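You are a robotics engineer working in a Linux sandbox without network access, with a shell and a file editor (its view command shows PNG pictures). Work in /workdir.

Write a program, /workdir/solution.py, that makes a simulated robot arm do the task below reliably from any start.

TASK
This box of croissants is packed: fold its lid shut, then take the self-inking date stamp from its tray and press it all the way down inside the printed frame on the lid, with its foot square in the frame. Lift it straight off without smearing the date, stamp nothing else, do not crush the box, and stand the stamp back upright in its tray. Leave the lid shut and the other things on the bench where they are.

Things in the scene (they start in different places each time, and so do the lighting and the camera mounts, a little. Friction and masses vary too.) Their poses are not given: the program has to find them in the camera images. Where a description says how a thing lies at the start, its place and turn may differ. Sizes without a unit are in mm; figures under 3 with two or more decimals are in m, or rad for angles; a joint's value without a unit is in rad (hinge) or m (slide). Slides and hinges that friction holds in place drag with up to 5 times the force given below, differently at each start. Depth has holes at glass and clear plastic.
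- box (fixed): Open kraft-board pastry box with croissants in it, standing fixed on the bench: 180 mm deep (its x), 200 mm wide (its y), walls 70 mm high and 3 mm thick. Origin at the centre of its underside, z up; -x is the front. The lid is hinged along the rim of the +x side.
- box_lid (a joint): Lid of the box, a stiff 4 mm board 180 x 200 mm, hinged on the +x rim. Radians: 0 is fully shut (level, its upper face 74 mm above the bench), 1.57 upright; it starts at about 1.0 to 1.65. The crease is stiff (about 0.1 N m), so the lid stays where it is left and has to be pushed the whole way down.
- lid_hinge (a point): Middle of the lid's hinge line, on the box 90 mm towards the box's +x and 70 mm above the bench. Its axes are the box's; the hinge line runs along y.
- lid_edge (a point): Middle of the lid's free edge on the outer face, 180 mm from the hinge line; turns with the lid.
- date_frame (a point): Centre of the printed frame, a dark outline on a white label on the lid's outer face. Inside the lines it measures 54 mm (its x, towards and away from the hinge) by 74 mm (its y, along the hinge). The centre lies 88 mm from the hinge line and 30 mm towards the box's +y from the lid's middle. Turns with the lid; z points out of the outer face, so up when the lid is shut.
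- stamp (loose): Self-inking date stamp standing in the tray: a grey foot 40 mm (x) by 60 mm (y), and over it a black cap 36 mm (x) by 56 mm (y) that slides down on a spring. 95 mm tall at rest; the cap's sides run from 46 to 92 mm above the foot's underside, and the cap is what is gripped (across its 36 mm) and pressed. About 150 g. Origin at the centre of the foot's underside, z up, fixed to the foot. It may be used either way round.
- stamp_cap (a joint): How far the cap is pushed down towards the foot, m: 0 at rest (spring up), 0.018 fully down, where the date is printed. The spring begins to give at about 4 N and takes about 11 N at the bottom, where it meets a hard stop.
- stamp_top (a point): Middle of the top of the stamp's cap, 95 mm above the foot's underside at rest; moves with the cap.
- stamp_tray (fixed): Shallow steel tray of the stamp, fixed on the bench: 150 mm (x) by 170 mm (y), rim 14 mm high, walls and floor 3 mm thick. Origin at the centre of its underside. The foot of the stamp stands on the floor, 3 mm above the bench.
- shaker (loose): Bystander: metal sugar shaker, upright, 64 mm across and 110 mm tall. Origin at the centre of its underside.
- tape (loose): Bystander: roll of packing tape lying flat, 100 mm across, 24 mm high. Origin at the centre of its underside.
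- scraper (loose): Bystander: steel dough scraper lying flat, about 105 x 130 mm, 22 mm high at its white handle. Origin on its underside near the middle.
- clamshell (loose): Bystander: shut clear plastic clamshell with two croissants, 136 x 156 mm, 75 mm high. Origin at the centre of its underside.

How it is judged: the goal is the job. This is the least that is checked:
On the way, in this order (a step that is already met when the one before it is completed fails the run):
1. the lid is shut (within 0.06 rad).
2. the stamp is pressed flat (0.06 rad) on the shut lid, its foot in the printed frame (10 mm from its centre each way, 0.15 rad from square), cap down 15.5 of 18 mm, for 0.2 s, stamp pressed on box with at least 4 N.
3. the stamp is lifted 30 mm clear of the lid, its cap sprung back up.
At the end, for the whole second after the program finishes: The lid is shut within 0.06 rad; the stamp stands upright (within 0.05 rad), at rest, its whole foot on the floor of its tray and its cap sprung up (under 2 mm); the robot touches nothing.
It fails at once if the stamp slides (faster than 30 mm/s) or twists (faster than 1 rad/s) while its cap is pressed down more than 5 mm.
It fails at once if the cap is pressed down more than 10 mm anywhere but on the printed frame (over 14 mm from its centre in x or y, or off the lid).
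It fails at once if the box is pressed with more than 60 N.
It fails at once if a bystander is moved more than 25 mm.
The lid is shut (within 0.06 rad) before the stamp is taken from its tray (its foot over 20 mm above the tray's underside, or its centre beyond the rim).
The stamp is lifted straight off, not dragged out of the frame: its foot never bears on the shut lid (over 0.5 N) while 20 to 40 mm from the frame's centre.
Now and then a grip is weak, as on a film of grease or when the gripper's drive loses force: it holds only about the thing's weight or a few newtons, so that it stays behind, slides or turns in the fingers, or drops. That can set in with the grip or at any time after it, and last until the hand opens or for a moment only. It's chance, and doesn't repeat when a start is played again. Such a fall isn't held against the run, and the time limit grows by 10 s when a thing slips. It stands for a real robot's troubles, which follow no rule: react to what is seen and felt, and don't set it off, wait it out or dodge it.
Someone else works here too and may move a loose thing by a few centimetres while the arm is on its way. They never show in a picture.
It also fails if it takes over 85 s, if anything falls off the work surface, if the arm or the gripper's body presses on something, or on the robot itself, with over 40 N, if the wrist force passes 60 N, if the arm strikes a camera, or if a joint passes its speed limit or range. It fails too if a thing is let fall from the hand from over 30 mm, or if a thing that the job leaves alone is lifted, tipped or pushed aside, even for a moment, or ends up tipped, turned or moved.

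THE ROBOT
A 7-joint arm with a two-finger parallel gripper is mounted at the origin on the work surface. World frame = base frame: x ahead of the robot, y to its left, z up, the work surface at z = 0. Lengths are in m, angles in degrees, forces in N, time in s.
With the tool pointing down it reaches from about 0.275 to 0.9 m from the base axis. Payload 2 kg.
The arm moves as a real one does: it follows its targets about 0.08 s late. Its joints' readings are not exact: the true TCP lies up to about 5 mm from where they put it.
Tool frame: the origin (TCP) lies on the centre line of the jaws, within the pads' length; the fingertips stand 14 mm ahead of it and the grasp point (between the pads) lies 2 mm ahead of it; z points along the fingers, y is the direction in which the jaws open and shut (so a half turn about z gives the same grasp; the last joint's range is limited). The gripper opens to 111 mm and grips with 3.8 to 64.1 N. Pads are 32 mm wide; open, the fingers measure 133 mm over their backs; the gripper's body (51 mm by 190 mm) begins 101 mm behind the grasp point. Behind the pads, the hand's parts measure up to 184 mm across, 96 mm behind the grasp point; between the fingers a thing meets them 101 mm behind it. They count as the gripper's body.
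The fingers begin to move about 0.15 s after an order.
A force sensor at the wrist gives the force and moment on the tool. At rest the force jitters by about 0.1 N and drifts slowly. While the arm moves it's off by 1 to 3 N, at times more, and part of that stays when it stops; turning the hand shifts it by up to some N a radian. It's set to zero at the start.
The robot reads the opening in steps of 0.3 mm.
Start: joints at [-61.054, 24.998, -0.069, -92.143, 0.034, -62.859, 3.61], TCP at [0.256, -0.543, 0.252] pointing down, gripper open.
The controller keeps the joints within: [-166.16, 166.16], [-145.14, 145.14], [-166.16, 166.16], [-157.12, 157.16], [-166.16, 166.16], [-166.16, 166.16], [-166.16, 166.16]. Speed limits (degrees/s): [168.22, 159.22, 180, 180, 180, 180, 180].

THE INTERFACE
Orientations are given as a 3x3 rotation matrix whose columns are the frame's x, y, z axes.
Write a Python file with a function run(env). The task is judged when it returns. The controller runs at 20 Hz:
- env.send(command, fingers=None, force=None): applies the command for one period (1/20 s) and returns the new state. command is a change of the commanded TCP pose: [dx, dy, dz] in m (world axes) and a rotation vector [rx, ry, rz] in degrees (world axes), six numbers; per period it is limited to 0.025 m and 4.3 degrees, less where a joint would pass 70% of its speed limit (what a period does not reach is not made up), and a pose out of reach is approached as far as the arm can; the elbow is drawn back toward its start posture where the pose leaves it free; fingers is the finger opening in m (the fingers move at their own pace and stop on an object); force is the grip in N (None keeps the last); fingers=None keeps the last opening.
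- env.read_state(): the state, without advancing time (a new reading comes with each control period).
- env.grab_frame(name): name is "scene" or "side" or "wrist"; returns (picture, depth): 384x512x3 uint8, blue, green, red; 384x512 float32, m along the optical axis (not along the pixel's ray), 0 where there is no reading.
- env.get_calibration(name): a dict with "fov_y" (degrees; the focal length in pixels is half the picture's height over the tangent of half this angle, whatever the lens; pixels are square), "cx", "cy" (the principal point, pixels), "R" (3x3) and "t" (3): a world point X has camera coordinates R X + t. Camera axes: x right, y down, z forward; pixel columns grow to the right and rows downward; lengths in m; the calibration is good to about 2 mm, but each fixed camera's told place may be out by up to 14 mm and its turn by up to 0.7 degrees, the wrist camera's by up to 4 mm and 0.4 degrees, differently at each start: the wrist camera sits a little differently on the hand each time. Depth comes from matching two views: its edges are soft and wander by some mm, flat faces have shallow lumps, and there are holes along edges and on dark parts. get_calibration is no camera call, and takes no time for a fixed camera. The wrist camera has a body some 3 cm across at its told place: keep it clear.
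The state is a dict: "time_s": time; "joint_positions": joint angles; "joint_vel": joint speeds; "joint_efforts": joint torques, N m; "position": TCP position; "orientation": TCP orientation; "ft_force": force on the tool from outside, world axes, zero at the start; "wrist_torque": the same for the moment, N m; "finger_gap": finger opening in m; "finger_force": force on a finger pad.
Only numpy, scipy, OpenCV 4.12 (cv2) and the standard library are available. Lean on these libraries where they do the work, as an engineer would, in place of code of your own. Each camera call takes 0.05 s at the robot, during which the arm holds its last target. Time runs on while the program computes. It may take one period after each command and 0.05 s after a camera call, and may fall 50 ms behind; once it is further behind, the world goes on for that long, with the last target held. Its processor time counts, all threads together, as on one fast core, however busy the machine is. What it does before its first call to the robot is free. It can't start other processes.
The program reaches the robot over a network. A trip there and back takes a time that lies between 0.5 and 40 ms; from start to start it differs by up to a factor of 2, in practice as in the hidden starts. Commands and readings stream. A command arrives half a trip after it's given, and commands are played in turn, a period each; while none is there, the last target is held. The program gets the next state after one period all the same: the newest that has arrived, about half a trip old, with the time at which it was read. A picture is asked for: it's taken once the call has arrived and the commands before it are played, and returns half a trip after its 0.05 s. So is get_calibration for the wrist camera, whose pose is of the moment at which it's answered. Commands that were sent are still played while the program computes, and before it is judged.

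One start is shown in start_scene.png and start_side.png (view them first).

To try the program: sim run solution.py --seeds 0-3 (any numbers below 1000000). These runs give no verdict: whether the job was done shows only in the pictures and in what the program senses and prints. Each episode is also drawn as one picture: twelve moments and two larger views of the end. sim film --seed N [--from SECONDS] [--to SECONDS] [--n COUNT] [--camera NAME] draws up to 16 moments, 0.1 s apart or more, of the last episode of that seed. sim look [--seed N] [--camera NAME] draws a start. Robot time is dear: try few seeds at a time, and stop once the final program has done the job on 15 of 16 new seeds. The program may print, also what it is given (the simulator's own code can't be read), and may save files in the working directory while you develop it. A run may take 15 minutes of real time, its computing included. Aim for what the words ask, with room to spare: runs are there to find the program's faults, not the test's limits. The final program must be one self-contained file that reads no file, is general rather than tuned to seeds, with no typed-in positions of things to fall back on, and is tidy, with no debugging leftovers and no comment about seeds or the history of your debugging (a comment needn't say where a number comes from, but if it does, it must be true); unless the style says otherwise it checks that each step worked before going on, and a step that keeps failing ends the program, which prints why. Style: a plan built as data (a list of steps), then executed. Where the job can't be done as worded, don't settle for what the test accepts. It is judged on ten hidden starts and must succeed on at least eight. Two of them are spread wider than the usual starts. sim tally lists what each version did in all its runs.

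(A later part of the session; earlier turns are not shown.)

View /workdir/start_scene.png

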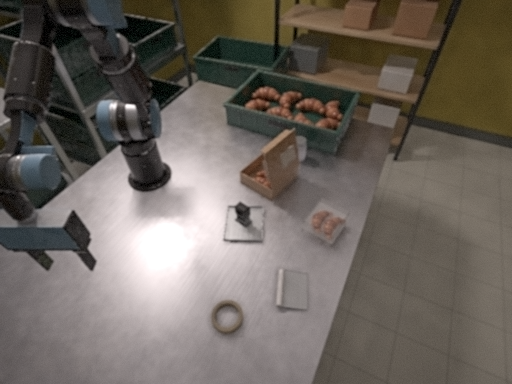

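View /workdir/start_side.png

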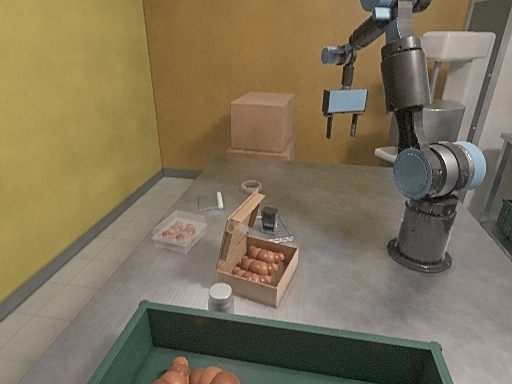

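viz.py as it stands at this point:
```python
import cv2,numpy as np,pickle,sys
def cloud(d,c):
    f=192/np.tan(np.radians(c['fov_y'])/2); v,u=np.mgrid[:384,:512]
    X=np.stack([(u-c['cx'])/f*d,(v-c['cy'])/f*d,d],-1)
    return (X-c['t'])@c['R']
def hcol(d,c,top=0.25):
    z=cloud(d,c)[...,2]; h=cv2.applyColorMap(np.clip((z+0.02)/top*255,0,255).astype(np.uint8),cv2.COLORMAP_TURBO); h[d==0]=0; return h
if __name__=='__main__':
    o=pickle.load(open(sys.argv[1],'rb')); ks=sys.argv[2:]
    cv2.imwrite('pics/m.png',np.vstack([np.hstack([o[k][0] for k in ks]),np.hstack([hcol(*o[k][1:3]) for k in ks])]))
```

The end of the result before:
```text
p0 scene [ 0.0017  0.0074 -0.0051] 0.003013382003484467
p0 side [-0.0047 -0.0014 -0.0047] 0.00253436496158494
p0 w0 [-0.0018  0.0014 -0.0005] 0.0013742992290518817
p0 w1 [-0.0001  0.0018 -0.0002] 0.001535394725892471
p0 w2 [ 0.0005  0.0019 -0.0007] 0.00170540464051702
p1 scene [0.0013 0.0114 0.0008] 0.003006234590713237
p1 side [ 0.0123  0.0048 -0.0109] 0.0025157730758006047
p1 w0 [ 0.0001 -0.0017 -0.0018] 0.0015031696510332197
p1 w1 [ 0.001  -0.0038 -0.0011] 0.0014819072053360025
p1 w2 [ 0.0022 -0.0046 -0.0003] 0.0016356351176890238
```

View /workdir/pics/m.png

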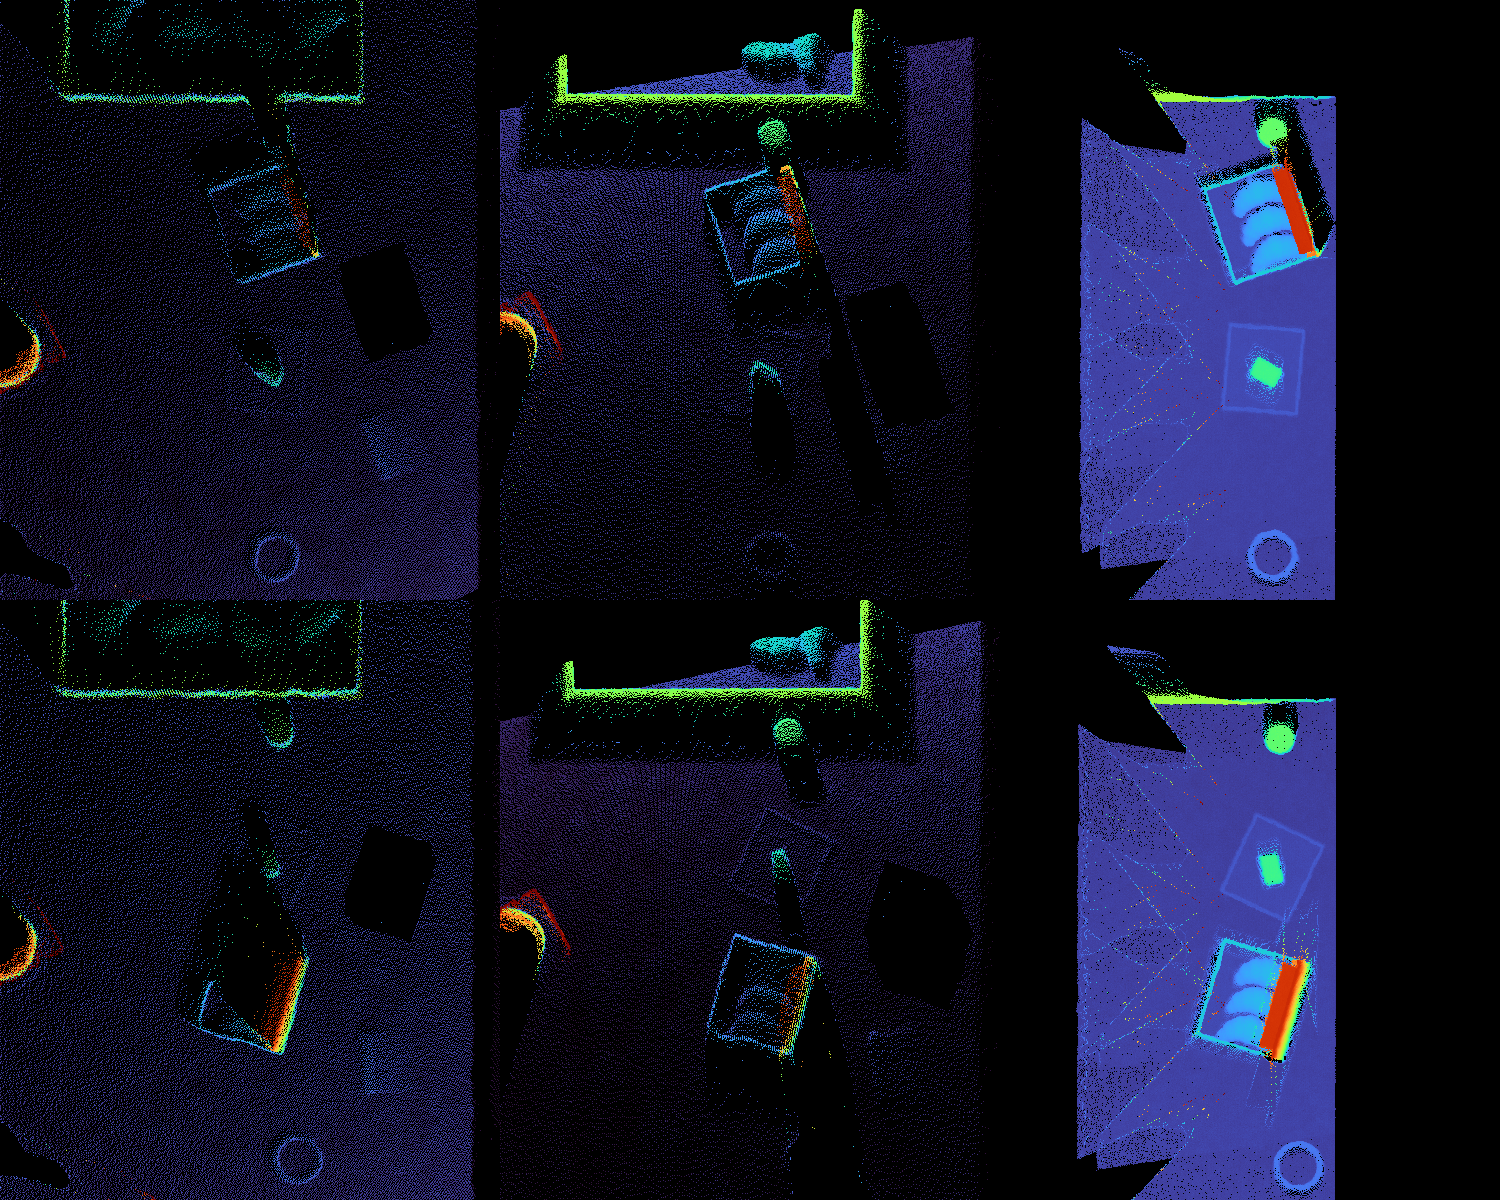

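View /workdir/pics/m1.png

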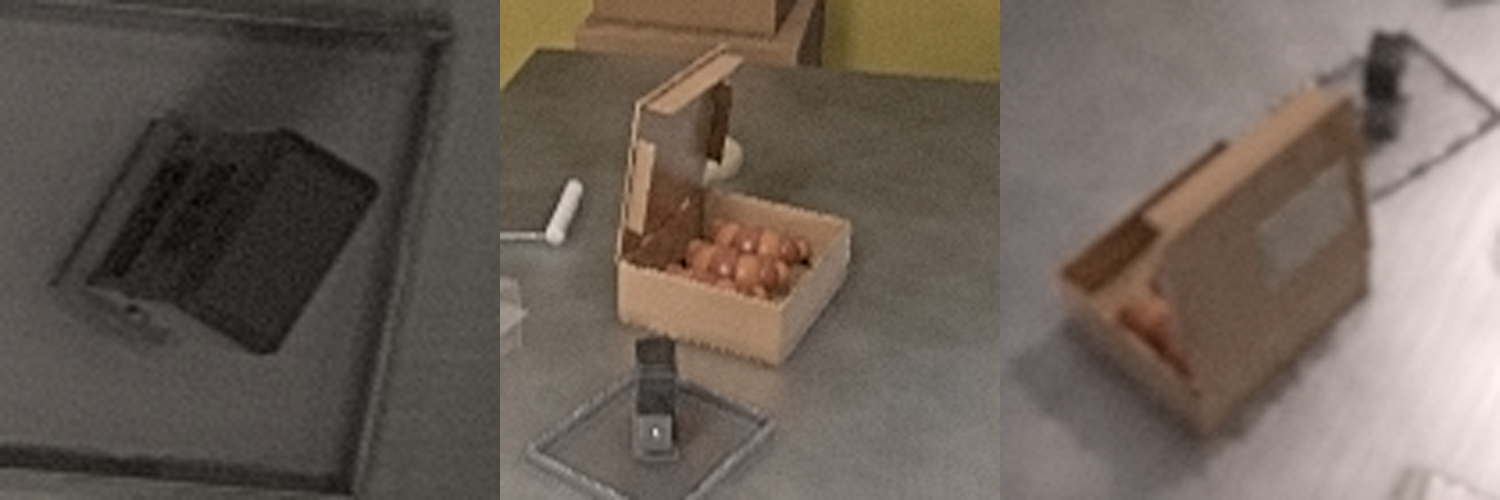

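```bash
cd /workdir; cat > t2.py <<'E'
from viz import *
def scat(P,i,j,lim,s=500):
    im=np.full((s,s,3),255,np.uint8); k=s/(2*lim[2])
    for g in np.arange(-0.3,0.3,0.01):
        a=int((g-lim[0])*k+s/2); b=int((g-lim[1])*k+s/2); c=(0,0,255) if abs(g)<1e-6 else (220,220,220)
        cv2.line(im,(a,0),(a,s),c); cv2.line(im,(0,b),(s,b),c)
    u=((P[:,i]-lim[0])*k+s/2).astype(int); v=((P[:,j]-lim[1])*k+s/2).astype(int); m=(u>=0)&(u<s)&(v>=0)&(v<s)
    im[v[m],u[m]]=0; return im
if __name__=='__main__':
  rows=[]
  for f in ('p0','p1'):
    o=pickle.load(open(f'data/{f}.pk','rb'))
    im,d,c,s=o['w1']; P=(cloud(d,c)[d>0]-s['position'])@s['orientation']; P=P[P[:,2]<0.03]
    Q=P[P[:,2]>-0.04]
    rows.append(np.hstack([scat(P,1,2,(0,-0.04,0.08)),scat(P[abs(P[:,1])>0.04],0,2,(0,-0.04,0.08)),scat(Q,1,0,(0,0,0.08))]))
  cv2.imwrite('pics/m.png',np.vstack(rows))
E
python3 t2.py
```

View /workdir/pics/m.png

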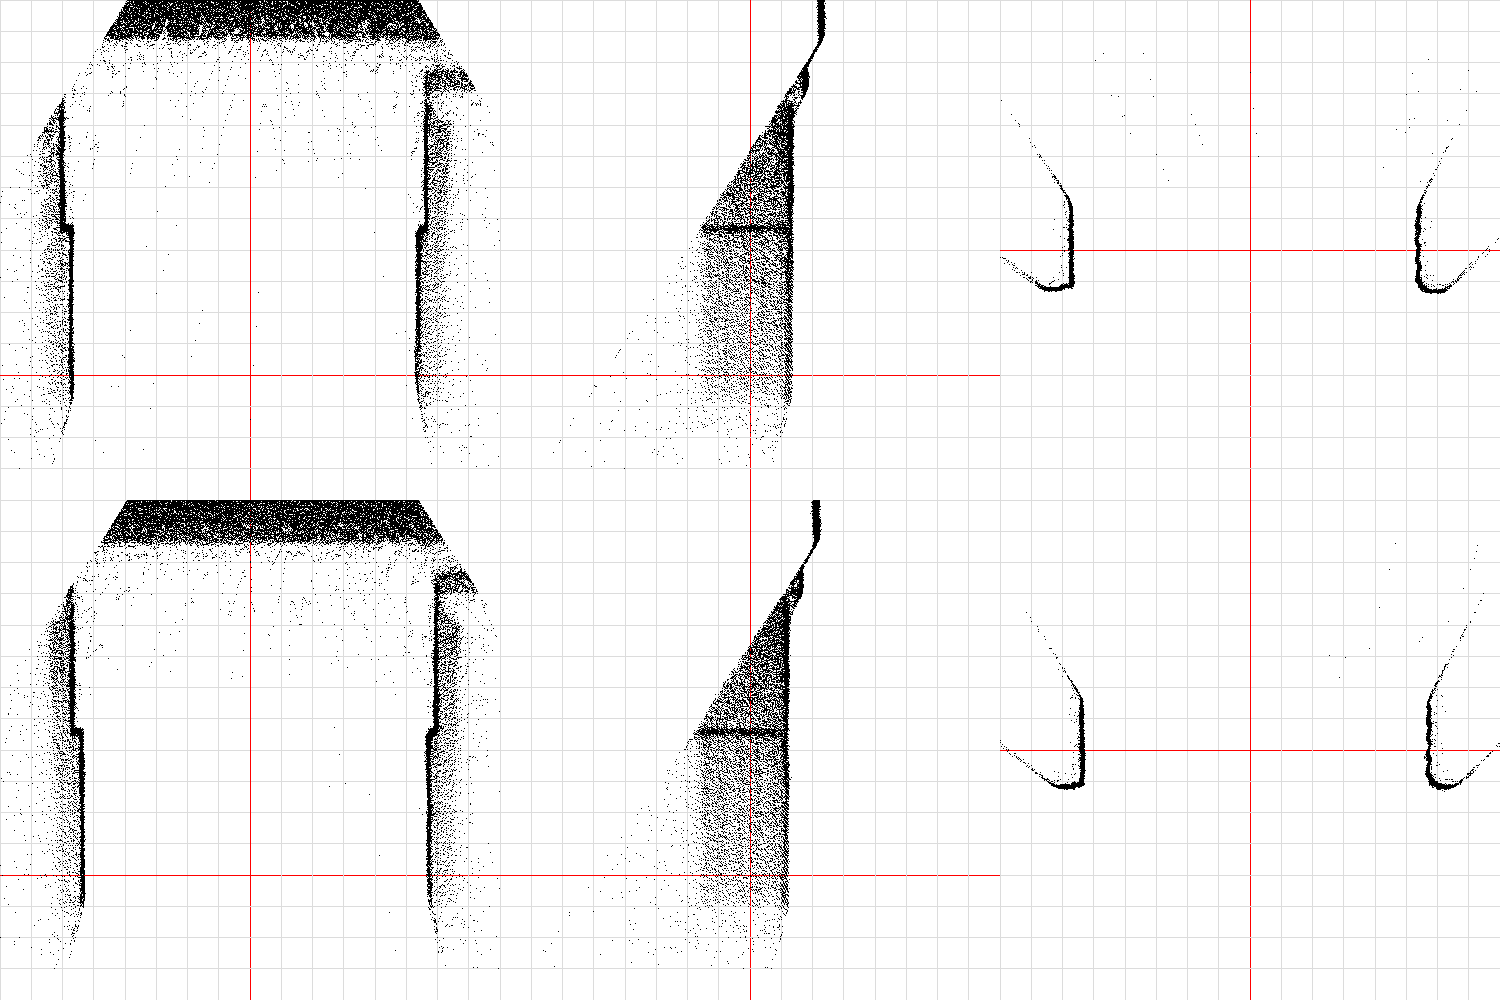

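```bash
cd /workdir; cat > solution.py <<'E'
"""Shut the pastry box, date-stamp the frame on its lid and stand the stamp back in its tray.

The job is the list PLAN at the end of this file. Every step checks its own outcome and raises
Setback if it did not work; the plan names the step from which to go on in that case.
Lengths are in m, angles in rad, forces in N. A hand pose is (x, y, z, yaw, pitch).
"""
from collections import Counter, namedtuple

import cv2
import numpy as np
from scipy import ndimage
from scipy.optimize import least_squares
from scipy.spatial.transform import Rotation

cv2.setNumThreads(1)

PERIOD = 0.05
UP = np.array([0.0, 0.0, 1.0])

# Hand
TIP_AHEAD, PAD_HALF_WIDTH, FULL_GAP = 0.014, 0.016, 0.111
TURN_RATE = np.radians(75)
MAX_WRIST_TURN = np.radians(125)
GRIP_FORCE = 50.0

# Things
BOX_HALF = np.array([0.090, 0.100])
RIM_HEIGHT, LID_HEIGHT, LID_LENGTH, LID_THICKNESS = 0.070, 0.074, 0.180, 0.004
FRAME_ON_BOX = np.array([0.002, 0.030])
FRAME_HALF = np.array([0.027, 0.037])
STAMP_HEIGHT, CAP_HEIGHT, CAP_TRAVEL = 0.095, 0.049, 0.018
CAP_SIZE = np.array([0.036, 0.056])
TRAY_HALF, TRAY_FLOOR = np.array([0.075, 0.085]), 0.003

# Motion
PUSH_RADIUS = 0.145       # from the hinge to the fingertips while folding
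GRIP_DEPTH = 0.028        # from the top of the cap down to the TCP
CARRY_HEIGHT = 0.120      # of the stamp's foot
SURVEY_HEIGHT = 0.38      # of the TCP, clear of the upright lid


class Setback(Exception):
    """A step did not have the outcome it should."""


# ---------------------------------------------------------------- geometry

def rot2(angle):
    c, s = np.cos(angle), np.sin(angle)
    return np.array([[c, -s], [s, c]])


def wrap(angle, period=2 * np.pi):
    return (angle + period / 2) % period - period / 2


def hand_matrix(yaw, pitch=0.0):
    """Tool axes; pitch 0 points straight down."""
    return Rotation.from_euler("ZYX", [yaw, pitch, np.pi]).as_matrix()


def to_local(xy, pose):
    return (xy - pose[:2]) @ rot2(pose[2])


def to_world(xy, pose):
    return pose[:2] + xy @ rot2(pose[2]).T


def box_distance(points, half):
    """Signed distance to a centred, axis-aligned rectangle or cuboid."""
    excess = np.abs(points) - half
    return np.linalg.norm(np.maximum(excess, 0), axis=-1) + np.minimum(excess.max(axis=-1), 0)


def thin(points, count):
    return points[::max(1, len(points) // count)]


def fit_plane(points, tolerance):
    """Robust z = a x + b y + c; returns (a, b, c)."""
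    points = thin(points, 3000)
    design = np.c_[points[:, :2], np.ones(len(points))]
    plane = np.array([0, 0, np.median(points[:, 2])])
    for scale in np.array([4, 2, 1, 1, 1, 1]) * tolerance:
        weight = 1 / (1 + ((design @ plane - points[:, 2]) / scale) ** 2)
        plane = np.linalg.lstsq(design * weight[:, None], points[:, 2] * weight, rcond=None)[0]
    return plane


def above_plane(points, plane):
    return points[:, 2] - points[:, :2] @ plane[:2] - plane[2]


def blobs(points, cell, min_hits):
    """Index arrays of the groups of points that hang together seen from above, largest first."""
    if len(points) == 0:
        return []
    cells = tuple(((points[:, :2] - points[:, :2].min(axis=0)) / cell).astype(int).T)
    hits = np.zeros([axis.max() + 1 for axis in cells], int)
    np.add.at(hits, cells, 1)
    labels, count = ndimage.label(hits >= min_hits, np.ones((3, 3)))
    owner = labels[cells]
    sizes = np.bincount(owner, minlength=count + 1)[1:]
    return [np.flatnonzero(owner == k + 1) for k in np.argsort(-sizes) if sizes[k] >= 25]


def outline(xy):
    """Smallest rectangle around points: centre, (short, long) side, direction of the long side."""
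    centre, size, degrees = cv2.minAreaRect((xy * 1000).astype(np.float32))
    heading = np.radians(degrees) + (np.pi / 2 if size[1] > size[0] else 0)
    return np.array(centre) / 1000, np.sort(size) / 1000, heading


# ---------------------------------------------------------------- robot

class View:
    """One picture with its depth as world points."""

    def __init__(self, env, name, shift=(0, 0, 0)):
        picture, depth = env.grab_frame(name)
        calibration = env.get_calibration(name)
        self.grey = cv2.cvtColor(picture, cv2.COLOR_BGR2GRAY)
        self.focal = depth.shape[0] / 2 / np.tan(np.radians(calibration["fov_y"]) / 2)
        self.centre = np.array([calibration["cx"], calibration["cy"]])
        self.R = np.asarray(calibration["R"])
        self.eye = -self.R.T @ calibration["t"] + shift
        rows, columns = np.nonzero(depth > 0)
        rays = np.c_[(np.c_[columns, rows] - self.centre) / self.focal, np.ones(len(rows))]
        self.points = (rays * depth[rows, columns][:, None]) @ self.R + self.eye
        self.shades = self.grey[rows, columns]

    def keep(self, mask):
        self.points, self.shades = self.points[mask], self.shades[mask]
        return self

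    def level(self):
        """Take out the camera's height and tilt error, using the bench."""
        bench = self.points[np.abs(self.points[:, 2]) < 0.03]
        if len(bench) > 2000:
            self.points[:, 2] = above_plane(self.points, fit_plane(bench, 0.003))
        return self

    def sample(self, points):
        """Brightness at a 2-D grid of world points."""
        local = (points - self.eye) @ self.R.T
        pixels = (local[..., :2] / local[..., 2:] * self.focal + self.centre).astype(np.float32)
        return cv2.remap(self.grey.astype(np.float32), pixels, None, cv2.INTER_LINEAR,
                         borderMode=cv2.BORDER_REPLICATE)


class Robot:
    def __init__(self, env):
        self.env = env
        self.state = env.read_state()
        self.camera_error = 0.0
        self.pose = self.measured_pose()

    def measured_pose(self, near_yaw=0.0):
        yaw, pitch, _ = Rotation.from_matrix(self.state["orientation"]).as_euler("ZYX")
        return np.r_[self.state["position"], near_yaw + wrap(yaw - near_yaw), pitch]

    @property
    def height(self):
        return self.state["position"][2]

    @property
    def gap(self):
        return self.state["finger_gap"]

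    @property
    def force_up(self):
        return self.state["ft_force"][2]

    def send(self, pose, fingers=None, force=None):
        turn = Rotation.from_matrix(hand_matrix(*pose[3:]) @ hand_matrix(*self.pose[3:]).T)
        command = np.r_[pose[:3] - self.pose[:3], turn.as_rotvec(degrees=True)]
        self.state = self.env.send(command, fingers=fingers, force=force)
        self.pose = np.array(pose)

    def wait(self, seconds):
        """Hold still; returns the upward force at the end."""
        forces = []
        for _ in range(round(seconds / PERIOD)):
            self.send(self.pose)
            forces.append(self.force_up)
        return np.mean(forces[-3:])

    def move(self, *waypoints, speed=0.35, stop=None):
        """Go through the waypoints with rounded corners; True if stop() ended the move."""
        path = np.vstack([self.pose, *waypoints])
        legs = np.diff(path, axis=0)
        times = np.r_[0, np.cumsum(np.maximum(np.linalg.norm(legs[:, :3], axis=1) / speed,
                                              np.linalg.norm(legs[:, 3:], axis=1) / TURN_RATE))]
        ramp = int(np.clip(times[-1] / PERIOD, 3, 7))
        ticks = np.arange(1 - ramp // 2, times[-1] / PERIOD + ramp // 2 + 1) * PERIOD
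        track = np.column_stack([np.interp(ticks, times, axis) for axis in path.T])
        for pose in ndimage.uniform_filter1d(track, ramp, axis=0, mode="nearest"):
            self.send(pose)
            if stop and stop():
                return True
        return False

    def settle(self):
        """Come to rest in free space and make up what the arm fell short by."""
        goal = self.pose
        for _ in range(3):
            self.wait(0.25)
            self.pose = self.measured_pose(goal[3])
            error = np.abs(self.pose - goal)
            if error[:3].max() < 0.002 and error[3:].max() < 0.01:
                self.pose = goal
                return
            self.move(goal, speed=0.15)
        raise Setback(f"the arm cannot reach {np.round(goal, 3)}")

    def at_height(self, z):
        return np.r_[self.pose[:2], z, self.pose[3:]]

    def feel_down(self, lowest, speed, force):
        """Descend until the upward force passes `force` (True) or the TCP is at `lowest`."""
        while self.pose[2] > lowest and self.force_up < force:
            self.send(self.at_height(max(lowest, self.pose[2] - speed * PERIOD)))
        return self.force_up >= force

    def set_fingers(self, gap, force=None, wait=True):
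        self.send(self.pose, fingers=gap, force=force)
        if wait:
            self.wait(0.25)
            gaps = [self.gap]
            while len(gaps) < 50 and (len(gaps) < 4 or np.ptp(gaps[-4:]) > 0.0005):
                self.send(self.pose)
                gaps.append(self.gap)

    def nearest_yaw(self, xy, yaw):
        """Of yaw and its half turns, the nearest one that suits the last joint at xy."""
        bearing = np.arctan2(xy[1], xy[0])
        options = bearing + wrap(yaw - bearing, np.pi) + np.array([-np.pi, 0, np.pi])
        options = options[np.abs(options - bearing) <= MAX_WRIST_TURN]
        return options[np.argmin(np.abs(options - self.pose[3]))]

    def to_tool(self, points):
        return (points - self.state["position"]) @ self.state["orientation"]

    def look(self):
        return View(self.env, "wrist", -self.camera_error * self.state["orientation"][:, 1])

    def look_past_hand(self):
        view = self.look()
        return view.keep(self.to_tool(view.points)[:, 2] > TIP_AHEAD + 0.01)

    def look_from_outside(self):
        """Levelled views of the fixed cameras, cut to what lies ahead within the arm's reach."""
        views = []
        for name in ("scene", "side"):
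            view = View(self.env, name)
            x, y, z = view.points.T
            view.keep((x > 0.2) & (np.hypot(x, y) < 0.9) & (z > -0.04) & (z < 0.28))
            views.append(view.level())
        return views

    def calibrate_camera(self):
        """The open pads lie evenly about the TCP; what the camera sees instead is its error."""
        x, y, z = self.to_tool(self.look().points).T
        pads = y[(np.abs(x) < 0.008) & (z > -0.035) & (z < 0.0)
                 & (np.abs(np.abs(y) - self.gap / 2) < 0.008)]
        left, right = pads[pads > 0], pads[pads < 0]
        if min(len(left), len(right)) > 50:
            self.camera_error += (np.median(left) + np.median(right)) / 2


# ---------------------------------------------------------------- perception

def box_residuals(box, points):
    """Distance of points from the walls and lid of a box (x, y, yaw, lid angle)."""
    xy, z = to_local(points[:, :2], box), points[:, 2]
    walls = np.hypot(box_distance(xy, BOX_HALF - 0.0015), np.maximum(z - RIM_HEIGHT, 0))
    along, out = (np.c_[BOX_HALF[0] - xy[:, 0], z - RIM_HEIGHT] @ rot2(box[3])).T
    lid = np.c_[along - LID_LENGTH / 2, xy[:, 1], out - LID_THICKNESS / 2]
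    return np.minimum(walls, box_distance(lid, [LID_LENGTH / 2, BOX_HALF[1], 0]))


def fit_box(points, guesses, scale):
    """Best box among the guesses, refined; also the share of the points that it explains."""
    fits = [least_squares(box_residuals, guess, args=(points,), loss="soft_l1", f_scale=scale,
                          x_scale=[1, 1, 8, 8], max_nfev=12) for guess in guesses]
    box = least_squares(box_residuals, min(fits, key=lambda fit: fit.cost).x, args=(points,),
                        loss="cauchy", f_scale=scale, x_scale=[1, 1, 8, 8], max_nfev=15).x
    return box, np.mean(box_residuals(box, points) < 2 * scale)


def find_open_box(points):
    """The raised lid is the tall, 200 mm wide thing that stands on a box."""
    tall = points[(points[:, 2] > 0.165) & (points[:, 2] < 0.265)]
    found = []
    for group in blobs(tall, 0.01, 2)[:4]:
        centre, size, heading = outline(tall[group, :2])
        if not 0.15 < size[1] < 0.28:
            continue
        near = points[(np.linalg.norm(points[:, :2] - centre, axis=1) < 0.21)
                      & (points[:, 2] > 0.025)]
        guesses = [np.r_[centre - rot2(yaw)[:, 0] * (BOX_HALF[0] - 0.14 * np.cos(lid)), yaw, lid]
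                   for yaw in (heading - np.pi / 2, heading + np.pi / 2) for lid in (1.1, 1.55)]
        found.append(fit_box(thin(near, 600), guesses, 0.008))
    box, share = max(found, key=lambda fit: fit[1], default=(None, 0))
    if share < 0.4:
        raise Setback("no open box in sight")
    return box


def find_frame(view, box, lid_plane):
    """Match a dark outline on white to the lid; returns the frame's (x, y, yaw) and the score."""
    pixel, line = 0.0005, 0.003

    def grid(half):
        return np.stack(np.meshgrid(*[np.arange(-n, n + 1) * pixel
                                      for n in np.round(half / pixel)], indexing="ij"), axis=-1)

    outside = box_distance(grid(FRAME_HALF + line + 0.002), FRAME_HALF)
    template = cv2.GaussianBlur(((outside < 0) | (outside > line)).astype(np.float32), (0, 0), 1.5)
    window, expected = grid(FRAME_HALF + 0.025), to_world(FRAME_ON_BOX, box)
    matches = []
    for yaw in box[2] + np.radians(np.arange(-5, 5.1, 0.5)):
        xy = to_world(window, np.r_[expected, yaw])
        patch = view.sample(np.dstack([xy, xy @ lid_plane[:2] + lid_plane[2]]))
        scores = cv2.matchTemplate(patch, template, cv2.TM_CCOEFF_NORMED)
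        _, score, _, (column, row) = cv2.minMaxLoc(scores)
        matches.append((np.r_[xy[row + template.shape[0] // 2,
                                 column + template.shape[1] // 2], yaw], score))
    return max(matches, key=lambda match: match[1])


def find_tray(points, near):
    """Match the tray's rim to the heights around `near`; returns (x, y, yaw) and the score."""
    cell, reach = 0.002, 100
    low = points[points[:, 2] < 0.02]
    edges = [(np.arange(-reach, reach + 2) - 0.5) * cell + c for c in near]
    total, count = (cv2.GaussianBlur(np.histogram2d(*low[:, :2].T, edges, weights=w)[0], (0, 0), 0.8)
                    for w in (low[:, 2], None))
    heights = np.where(count > 0.1, total / np.maximum(count, 0.1), 0)
    ridges = np.clip(heights - cv2.blur(heights, (9, 9)), -0.004, 0.004).astype(np.float32)
    offsets = np.moveaxis(np.mgrid[-60:61, -60:61], 0, -1) * cell
    matches = []
    for yaw in np.radians(np.arange(0, 180, 3)):
        distance = box_distance(offsets @ rot2(yaw), TRAY_HALF - 0.0015)
        rim = np.exp(-0.5 * (distance / 0.003) ** 2).astype(np.float32)
        scores = cv2.matchTemplate(ridges, rim / rim.sum(), cv2.TM_CCORR)
        _, score, _, (column, row) = cv2.minMaxLoc(scores)
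        matches.append((np.r_[near + (np.array([row, column]) + 60 - reach) * cell, yaw], score))
    return max(matches, key=lambda match: match[1])


def loose_things(view, box, cell, min_hits):
    """Points and shades of each thing that stands out from the bench or the shut lid."""
    z = view.points[:, 2]
    over_box = box_distance(to_local(view.points[:, :2], box), BOX_HALF) < 4 * cell
    raised = (z > np.where(over_box, LID_HEIGHT + 0.02, 0.028)) & (z < LID_HEIGHT + 0.115)
    points, shades = view.points[raised], view.shades[raised]
    return [(points[group], shades[group]) for group in blobs(points, cell, min_hits)]


Stamp = namedtuple("Stamp", "xy top heading")


def find_stamp(view, box):
    for points, _ in loose_things(view, box, 0.003, 3):
        top = np.percentile(points[:, 2], 85)
        plane = fit_plane(points[points[:, 2] > top - 0.008], 0.002)
        face = points[np.abs(above_plane(points, plane)) < 0.005]
        groups = blobs(face, 0.003, 2)
        if not groups:
            continue
        xy, size, heading = outline(face[groups[0], :2])
        top = xy @ plane[:2] + plane[2]
        print("   thing", xy.round(4), size.round(4), round(top, 4), plane[:2].round(3), round(np.degrees(heading), 1))  # DEV
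        if np.abs(size - CAP_SIZE).max() < 0.010:
            return Stamp(xy, top, heading)
    return None


Hold = namedtuple("Hold", "x top tilt")


def find_hold(tool_points):
    """Where the cap's top is in the tool's x-z plane and how it leans; None for an empty hand."""
    x, y, z = tool_points.T
    profile = tool_points[(np.abs(y) < 0.011) & (np.abs(x) < 0.06) & (z > -0.075) & (z < 0.02)]
    if len(profile) < 400:
        return None
    profile = thin(profile, 600)[:, ::2]

    def residuals(hold):
        local = to_local(profile, hold) - [0, CAP_HEIGHT / 2]
        return box_distance(local, [CAP_SIZE[1] / 2, CAP_HEIGHT / 2])

    guess = [np.percentile(profile[:, 0], 95) - CAP_SIZE[1] / 2, np.median(profile[:, 1]), 0]
    fit = least_squares(residuals, guess, loss="soft_l1", f_scale=0.001, x_scale=[1, 1, 30],
                        max_nfev=25)
    print("   hold", (fit.x * 1000).round(1), np.mean(np.abs(fit.fun) < 0.002).round(2))  # DEV
    return Hold(*fit.x)


# ---------------------------------------------------------------- the job

class Job:
    """The steps, and what they have found out so far."""

    def __init__(self, env):
        self.robot = Robot(env)
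        self.box = self.frame = self.tray = self.stamp = self.hold = None
        self.lid_level = LID_HEIGHT
        self.printed = False

    def view_from(self, xy, yaw, height, ahead):
        """Look down with xy this far ahead of the TCP along the tool's x."""
        robot = self.robot
        yaw = robot.nearest_yaw(xy, yaw)
        goal = np.r_[xy - ahead * rot2(yaw)[:, 0], height, yaw, 0]
        clear = min(height, robot.pose[2] + 0.10)
        robot.move(robot.at_height(max(clear, robot.pose[2])), goal)
        robot.settle()
        return robot.look_past_hand()

    def survey(self):
        self.robot.calibrate_camera()
        views = self.robot.look_from_outside()
        self.box = find_open_box(np.vstack([view.points for view in views]))
        print("   box", self.box.round(4), self.robot.camera_error)  # DEV

    def measure_box(self):
        points = self.view_from(self.box[:2], self.box[2], SURVEY_HEIGHT, 0.05).level().points
        near = box_distance(to_local(points[:, :2], self.box), BOX_HALF) < 0.035
        box, share = fit_box(thin(points[near & (points[:, 2] > 0.05)], 1200), [self.box], 0.004)
        print("   box", box.round(4), share)  # DEV
        if share < 0.3:
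            raise Setback("the box does not look as expected from above")
        self.box = box

    def fold_lid(self):
        """Sweep the edge of the shut fingertips about the hinge, then push until the rim is felt."""
        robot, box = self.robot, self.box
        yaw = robot.nearest_yaw(box[:2], box[2])

        def pose_at(angle):
            inward, up = rot2(angle) @ [PUSH_RADIUS, LID_THICKNESS]
            xy = to_world(np.array([BOX_HALF[0] - inward + PAD_HALF_WIDTH, 0]), box)
            return np.r_[xy, RIM_HEIGHT + up + TIP_AHEAD, yaw, 0]

        robot.set_fingers(0.0, 20.0, wait=False)
        arc = [pose_at(angle) for angle in np.linspace(box[3] + 0.25, 0.09, 16)]
        over_start = np.r_[arc[0][:2], max(robot.pose[2] - 0.05, arc[0][2] + 0.08), yaw, 0]
        robot.move(over_start, arc[0], speed=0.25)
        rest = robot.wait(0.2)
        unloaded = robot.state["ft_force"]
        blocked = robot.move(*arc, speed=0.13,
                             stop=lambda: np.linalg.norm(robot.state["ft_force"] - unloaded) > 18)
        felt = not blocked and robot.feel_down(pose_at(0)[2] - 0.010, 0.012, rest + 9)
        level = robot.height - TIP_AHEAD
        print("   lid level", level, felt, robot.force_up - rest)  # DEV
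        robot.move(robot.at_height(robot.pose[2] + 0.03), speed=0.15)
        robot.set_fingers(FULL_GAP, wait=False)
        if not felt:
            raise Setback("the lid was not felt to meet the rim")
        self.lid_level = level

    def find_frame(self):
        """Check that the lid lies level, and find the frame with the hand turned as for printing."""
        box = self.box
        view = self.view_from(to_world(FRAME_ON_BOX, box), box[2] + np.pi / 2, 0.22, 0.04)
        on_lid = box_distance(to_local(view.points[:, :2], box), BOX_HALF) < -0.015
        if on_lid.sum() < 2000:
            raise Setback("the lid is not in view")
        plane = fit_plane(view.points[on_lid], 0.002)
        box[3] = np.arctan(-plane[:2] @ rot2(box[2])[:, 0])
        if abs(box[3]) > 0.035:
            raise Setback(f"the lid is still {box[3]:.2f} rad open")
        self.frame, score = find_frame(view, box, plane)
        print("   frame", self.frame.round(4), score, to_local(self.frame[:2], box).round(4), self.frame[2] - box[2], box[3], self.frame[:2] @ plane[:2] + plane[2])  # DEV
        if score < 0.4:
            raise Setback("the printed frame is not to be seen on the lid")
        self.frame[2] = self.robot.pose[3] + wrap(self.frame[2] + np.pi / 2 - self.robot.pose[3], np.pi)

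    def search_stamp(self):
        robot = self.robot
        things = [thing for view in robot.look_from_outside()
                  for thing in loose_things(view, self.box, 0.008, 2)]
        places = []
        for points, shades in sorted(things, key=lambda thing: np.median(thing[1])):
            xy, size, _ = outline(points[:, :2])
            print("   cand", xy.round(3), size.round(3), points[:, 2].max().round(3), np.median(shades), len(points))  # DEV
            if size[1] < 0.13 and 0.07 < points[:, 2].max() < 0.11:
                places.append(xy)
        for xy in places:
            view = self.view_from(xy, robot.pose[3], 0.32, 0.03).level()
            self.stamp = find_stamp(view, self.box)
            if self.stamp:
                self.tray, score = find_tray(view.points, self.stamp.xy)
                print("   tray", self.tray.round(4), score)  # DEV
                return
        raise Setback("the stamp is not to be seen")

    def grip_stamp(self):
        robot = self.robot
        for _ in range(4):
            before = self.stamp
            view = self.view_from(before.xy, before.heading, before.top + 0.04, 0.0)
            view = robot.look()
            tool = robot.to_tool(view.points)
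            self.stamp = find_stamp(view.keep(tool[:, 2] > TIP_AHEAD + 0.005), self.box)
            if np.linalg.norm(self.stamp.xy - before.xy) < 0.008:
                break
        stamp = self.stamp
        yaw = robot.nearest_yaw(stamp.xy, stamp.heading)
        robot.set_fingers(0.07, wait=False)
        robot.move(np.r_[stamp.xy, robot.pose[2] - 0.01, yaw, 0], np.r_[stamp.xy, stamp.top - GRIP_DEPTH, yaw, 0], speed=0.12)
        robot.wait(0.15)
        robot.set_fingers(0.0, GRIP_FORCE)
        self.hold = find_hold(robot.to_tool(robot.look().points))
        print("   grip", robot.gap, robot.state["finger_force"], robot.height)  # DEV

    def foot_pose(self, xy, z, yaw):
        hold = self.hold
        return np.r_[xy - hold.x * rot2(yaw)[:, 0], z + hold.top + STAMP_HEIGHT, yaw, 0]

    def check_hold(self):
        self.robot.settle()
        self.hold = find_hold(self.robot.to_tool(self.robot.look().points))
        if self.hold is None:
            raise Setback("lost")

    def lift_stamp(self):
        robot = self.robot
        robot.move(robot.at_height(robot.pose[2] + 0.012), speed=0.06)
        self.check_hold()

    def carry(self, xy, yaw):
        robot = self.robot
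        goal = self.foot_pose(xy, CARRY_HEIGHT, yaw)
        robot.move(robot.at_height(goal[2]), speed=0.2)
        robot.move(goal, speed=0.2)
        self.check_hold()

    def carry_to_frame(self):
        self.carry(self.frame[:2], self.frame[2])

    def press(self):
        robot = self.robot
        touch = self.foot_pose(self.frame[:2], self.lid_level, self.frame[2])
        robot.move(touch + [0, 0, 0.02, 0, 0], touch + [0, 0, 0.008, 0, 0], speed=0.1)
        self.check_hold()
        rest = robot.wait(0.15)
        robot.feel_down(touch[2] - 0.008, 0.015, rest + 3)
        contact = robot.height
        robot.feel_down(contact - 0.015, 0.02, rest + 18)
        robot.feel_down(contact - 0.024, 0.005, rest + 18)
        force = robot.wait(0.4) - rest
        print("   press", touch[2], contact, contact - robot.height, force)  # DEV
        find_hold(robot.to_tool(robot.look().points))
        self.printed = True

    def lift_off(self):
        robot = self.robot
        robot.move(robot.at_height(robot.pose[2] + 0.030), speed=0.05)
        self.check_hold()

    def carry_to_tray(self):
        self.carry(self.tray[:2], self.robot.nearest_yaw(self.tray[:2], self.robot.pose[3]))

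    def set_down(self):
        robot = self.robot
        touch = self.foot_pose(self.tray[:2], TRAY_FLOOR, robot.pose[3])
        robot.move(touch + [0, 0, 0.010, 0, 0], speed=0.15)
        self.check_hold()
        rest = robot.wait(0.15)
        felt = robot.feel_down(touch[2] - 0.008, 0.012, rest + 2.5)
        print("   down", touch[2], robot.height, felt)  # DEV
        robot.set_fingers(0.07)
        robot.move(robot.at_height(robot.pose[2] + 0.07), speed=0.15)

    def check_end(self):
        self.robot.set_fingers(FULL_GAP, wait=False)
        view = self.view_from(self.tray[:2], self.robot.pose[3], 0.25, 0.03).level()
        find_stamp(view, self.box)


PLAN = [Job.survey, Job.measure_box, Job.fold_lid, Job.find_frame, Job.search_stamp, Job.grip_stamp, Job.lift_stamp,
        Job.carry_to_frame, Job.press, Job.lift_off, Job.carry_to_tray, Job.set_down, Job.check_end]


def run(env):
    job = Job(env)
    for step in PLAN:
        print(f"{job.robot.state['time_s']:5.1f} s {step.__name__}")
        step(job)
E
cat > rec.py <<'E'

_run = run
def run(env):
    import pickle, os, traceback
    class Rec:
        def __init__(s): s.frames=[]; s.states=[]; s.st=env.read_state()
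        def read_state(s): return env.read_state()
        def send(s,c,fingers=None,force=None):
            s.st=env.send(c,fingers=fingers,force=force); s.states.append((s.st,np.array(c),fingers)); return s.st
        def grab_frame(s,n):
            s.f=env.grab_frame(n); return s.f
        def get_calibration(s,n):
            c=env.get_calibration(n); s.frames.append((*s.f,c,s.st,n)); return c
    r=Rec()
    try: _run(r)
    except Exception: print(traceback.format_exc())
    k=len(os.listdir('data')); print('rec',k)
    pickle.dump((r.frames,r.states),open(f'data/r{k}.pk','wb'))
E
cat > t3.py <<'E'
from solution import *
import pickle,time
class E:
    def __init__(s,o): s.o=o
    def grab_frame(s,n): return s.o[s.m.get(n,n)][:2]
    def get_calibration(s,n): return s.o[s.m.get(n,n)][2]
    def read_state(s): return s.o[s.m['wrist']][3]
for f,wb in (('p0','w2'),('p1','w1')):
    e=E(pickle.load(open(f'data/{f}.pk','rb'))); e.m={'wrist':'wrist'}
    j=Job(e); t=time.time(); j.survey(); print(time.time()-t)
    e.m={'wrist':wb}; j.robot.state=e.read_state(); j.view_from=lambda *a: j.robot.look_past_hand()
    t=time.time(); j.measure_box(); print(time.time()-t)
    e.m={'wrist':'w1'}; j.robot.state=e.read_state()
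    t=time.time(); v=j.robot.look_past_hand().level(); s=find_stamp(v,j.box); print(s,time.time()-t)
    t=time.time(); print(find_tray(v.points,s.xy),time.time()-t)
E
python3 t3.py
```

```text
   box [0.4856 0.2399 0.3088 1.7204] -0.0016675700759874422
0.13383817672729492
   box [0.4586 0.2338 0.3194 1.8186] 0.4692429022082019
0.06379461288452148
   thing [0.6263 0.1871] [0.008  0.0222] 0.171 [-0.052 -0.065] 171.6
   thing [ 0.5332 -0.045 ] [0.033  0.0511] 0.0974 [-0.014 -0.019] 151.8
Stamp(xy=array([ 0.53318677, -0.04499286]), top=np.float64(0.09740529444676156), heading=np.float64(2.648561907299533)) 0.036127328872680664
(array([ 0.52718677, -0.04099286,  3.0368729 ]), 0.0018783293198794127) 0.15622806549072266
   box [ 0.5126 -0.0854 -0.2885  1.395 ] 0.0017168998779380149
0.10340762138366699
   box [ 0.4347 -0.0765 -0.2773  1.785 ] 0.47093889716840537
0.0712132453918457
   thing [0.5431 0.1605] [0.0322 0.0507] 0.0975 [-0.008 -0.008] 104.5
Stamp(xy=array([0.54309821, 0.16048833]), top=np.float64(0.09753261913366405), heading=np.float64(1.8237722291389362)) 0.03446555137634277
(array([0.54509821, 0.16648833, 2.72271363]), 0.0017947476590052247) 0.14244961738586426
```

```bash
cd /workdir; cat > t4.py <<'E'
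from solution import *
from t2 import scat
import pickle
from viz import cloud
rows=[]
for f,wb,b in (('p0','w2',[0.4856,0.2399,0.3088,1.5]),('p1','w1',[ 0.5126,-0.0854,-0.2885,1.395])):
    o=pickle.load(open(f'data/{f}.pk','rb')); r=[]
    for k in (wb,'scene','side'):
        im,d,c,s=o[k]; P=cloud(d,c)[d>0]; P=np.c_[to_local(P[:,:2],np.array(b)),-P[:,2]]
        r.append(scat(P[(abs(P[:,1])<0.07)],0,2,(0,-0.13,0.15)))
    rows.append(np.hstack(r))
cv2.imwrite('pics/m.png',np.vstack(rows))
E
python3 t4.py
```

View /workdir/pics/m.png

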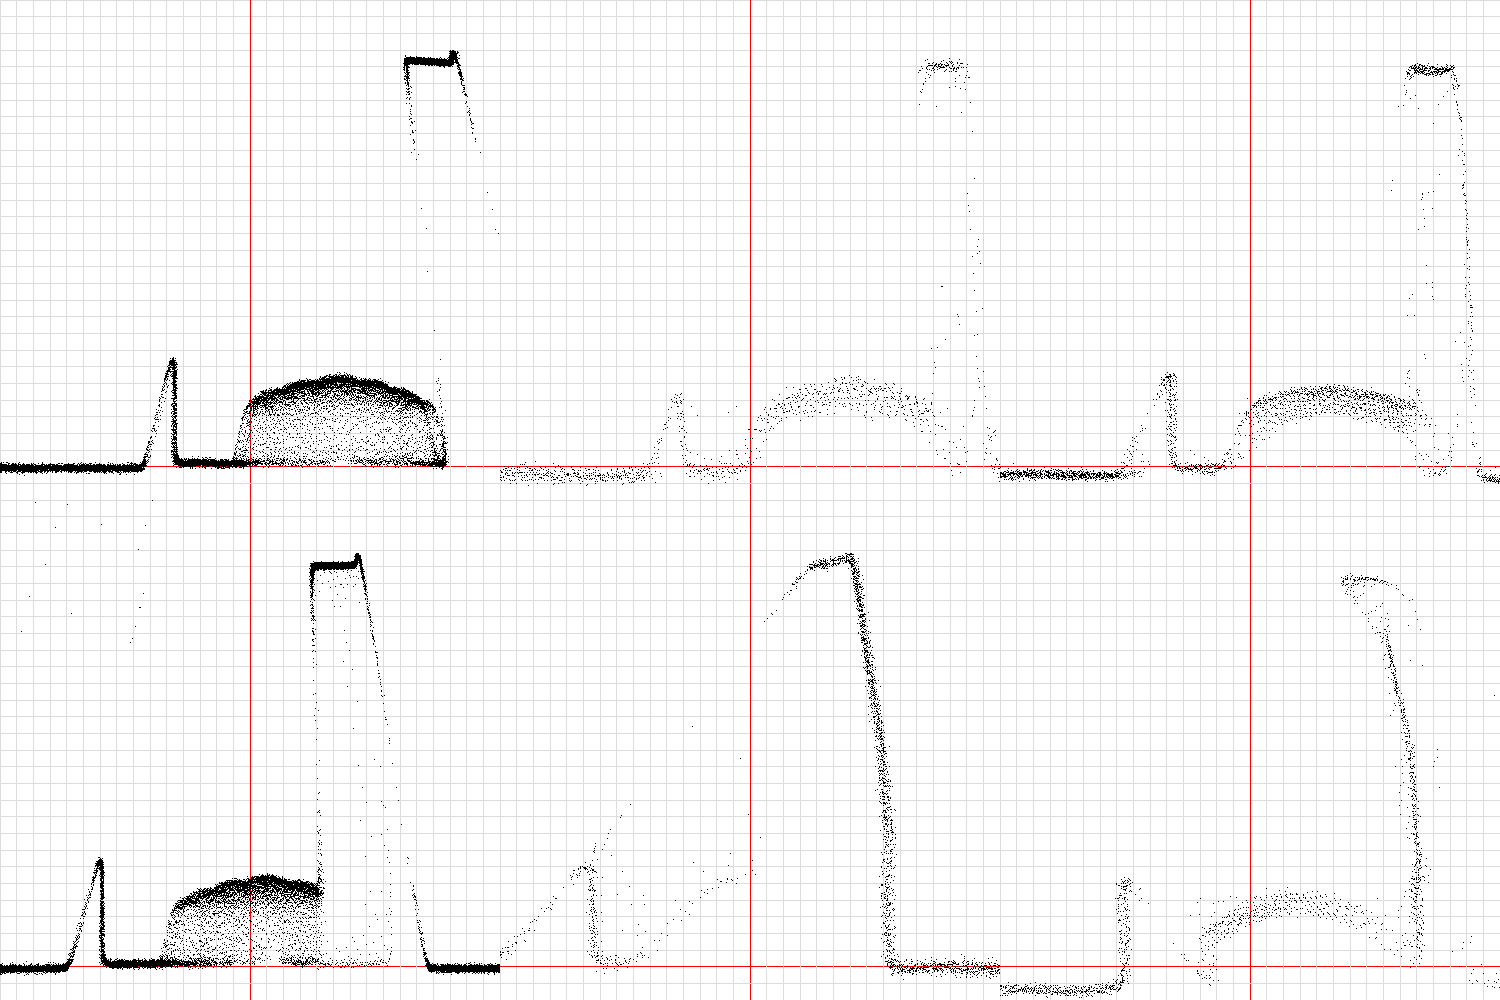

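```bash
cd /workdir; python3 - <<'E'
s=open('solution.py').read()
a=s.index('def box_residuals'); b=s.index('def fit_box')
s=s[:a]+'''def box_residuals(box, points):
    """Distance of points from the walls, contents, lid and tuck flap of a box (x, y, yaw, lid)."""
    xy, z = to_local(points[:, :2], box), points[:, 2]
    outward = box_distance(xy, BOX_HALF - 0.0015)
    walls = np.hypot(outward, np.maximum(z - RIM_HEIGHT, 0))
    contents = np.hypot(np.maximum(outward, 0), np.maximum(z - CONTENTS_HEIGHT, 0))
    along, out = (np.c_[BOX_HALF[0] - xy[:, 0], z - RIM_HEIGHT] @ rot2(box[3])).T
    lid = box_distance(np.c_[along - LID_LENGTH / 2, xy[:, 1], out - LID_THICKNESS / 2],
                       [LID_LENGTH / 2, BOX_HALF[1], 0])
    flap = box_distance(np.c_[along - FLAP_RADIUS, xy[:, 1], out + FLAP_DEPTH / 2],
                        [0, BOX_HALF[1], FLAP_DEPTH / 2])
    return np.min([walls, contents, lid, flap], axis=0)


'''+s[b:]
s=s.replace("FRAME_ON_BOX =","FLAP_RADIUS, FLAP_DEPTH, CONTENTS_HEIGHT = 0.174, 0.028, 0.056\nFRAME_ON_BOX =",1)
open('solution.py','w').write(s)
E
python3 t3.py
```

```text
   box [0.5217 0.2532 0.3657 1.5271] -0.0016675700759874422
0.13569283485412598
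   box [0.5128 0.2525 0.3154 1.5702] 0.940677966101695
0.07950401306152344
   thing [0.6254 0.1875] [0.005  0.0216] 0.1789 [-0.109  0.001] 3.8
   thing [ 0.5332 -0.045 ] [0.033  0.0511] 0.0974 [-0.014 -0.019] 151.8
Stamp(xy=array([ 0.53318677, -0.04499286]), top=np.float64(0.09740529444676156), heading=np.float64(2.648561907299533)) 0.04028630256652832
(array([ 0.52718677, -0.04099286,  3.0368729 ]), 0.0018783293198794127) 0.1548304557800293
   box [ 0.5114 -0.0864 -0.292   1.4103] 0.0017168998779380149
0.1267259120941162
   box [ 0.5045 -0.0969 -0.2898  1.445 ] 0.9605067064083458
0.07122349739074707
   thing [0.5431 0.1605] [0.0322 0.0507] 0.0975 [-0.008 -0.008] 104.5
Stamp(xy=array([0.54309821, 0.16048833]), top=np.float64(0.09753261913366405), heading=np.float64(1.8237722291389362)) 0.03858375549316406
(array([0.54509821, 0.16648833, 2.72271363]), 0.0017947476590052247) 0.15753865242004395
```

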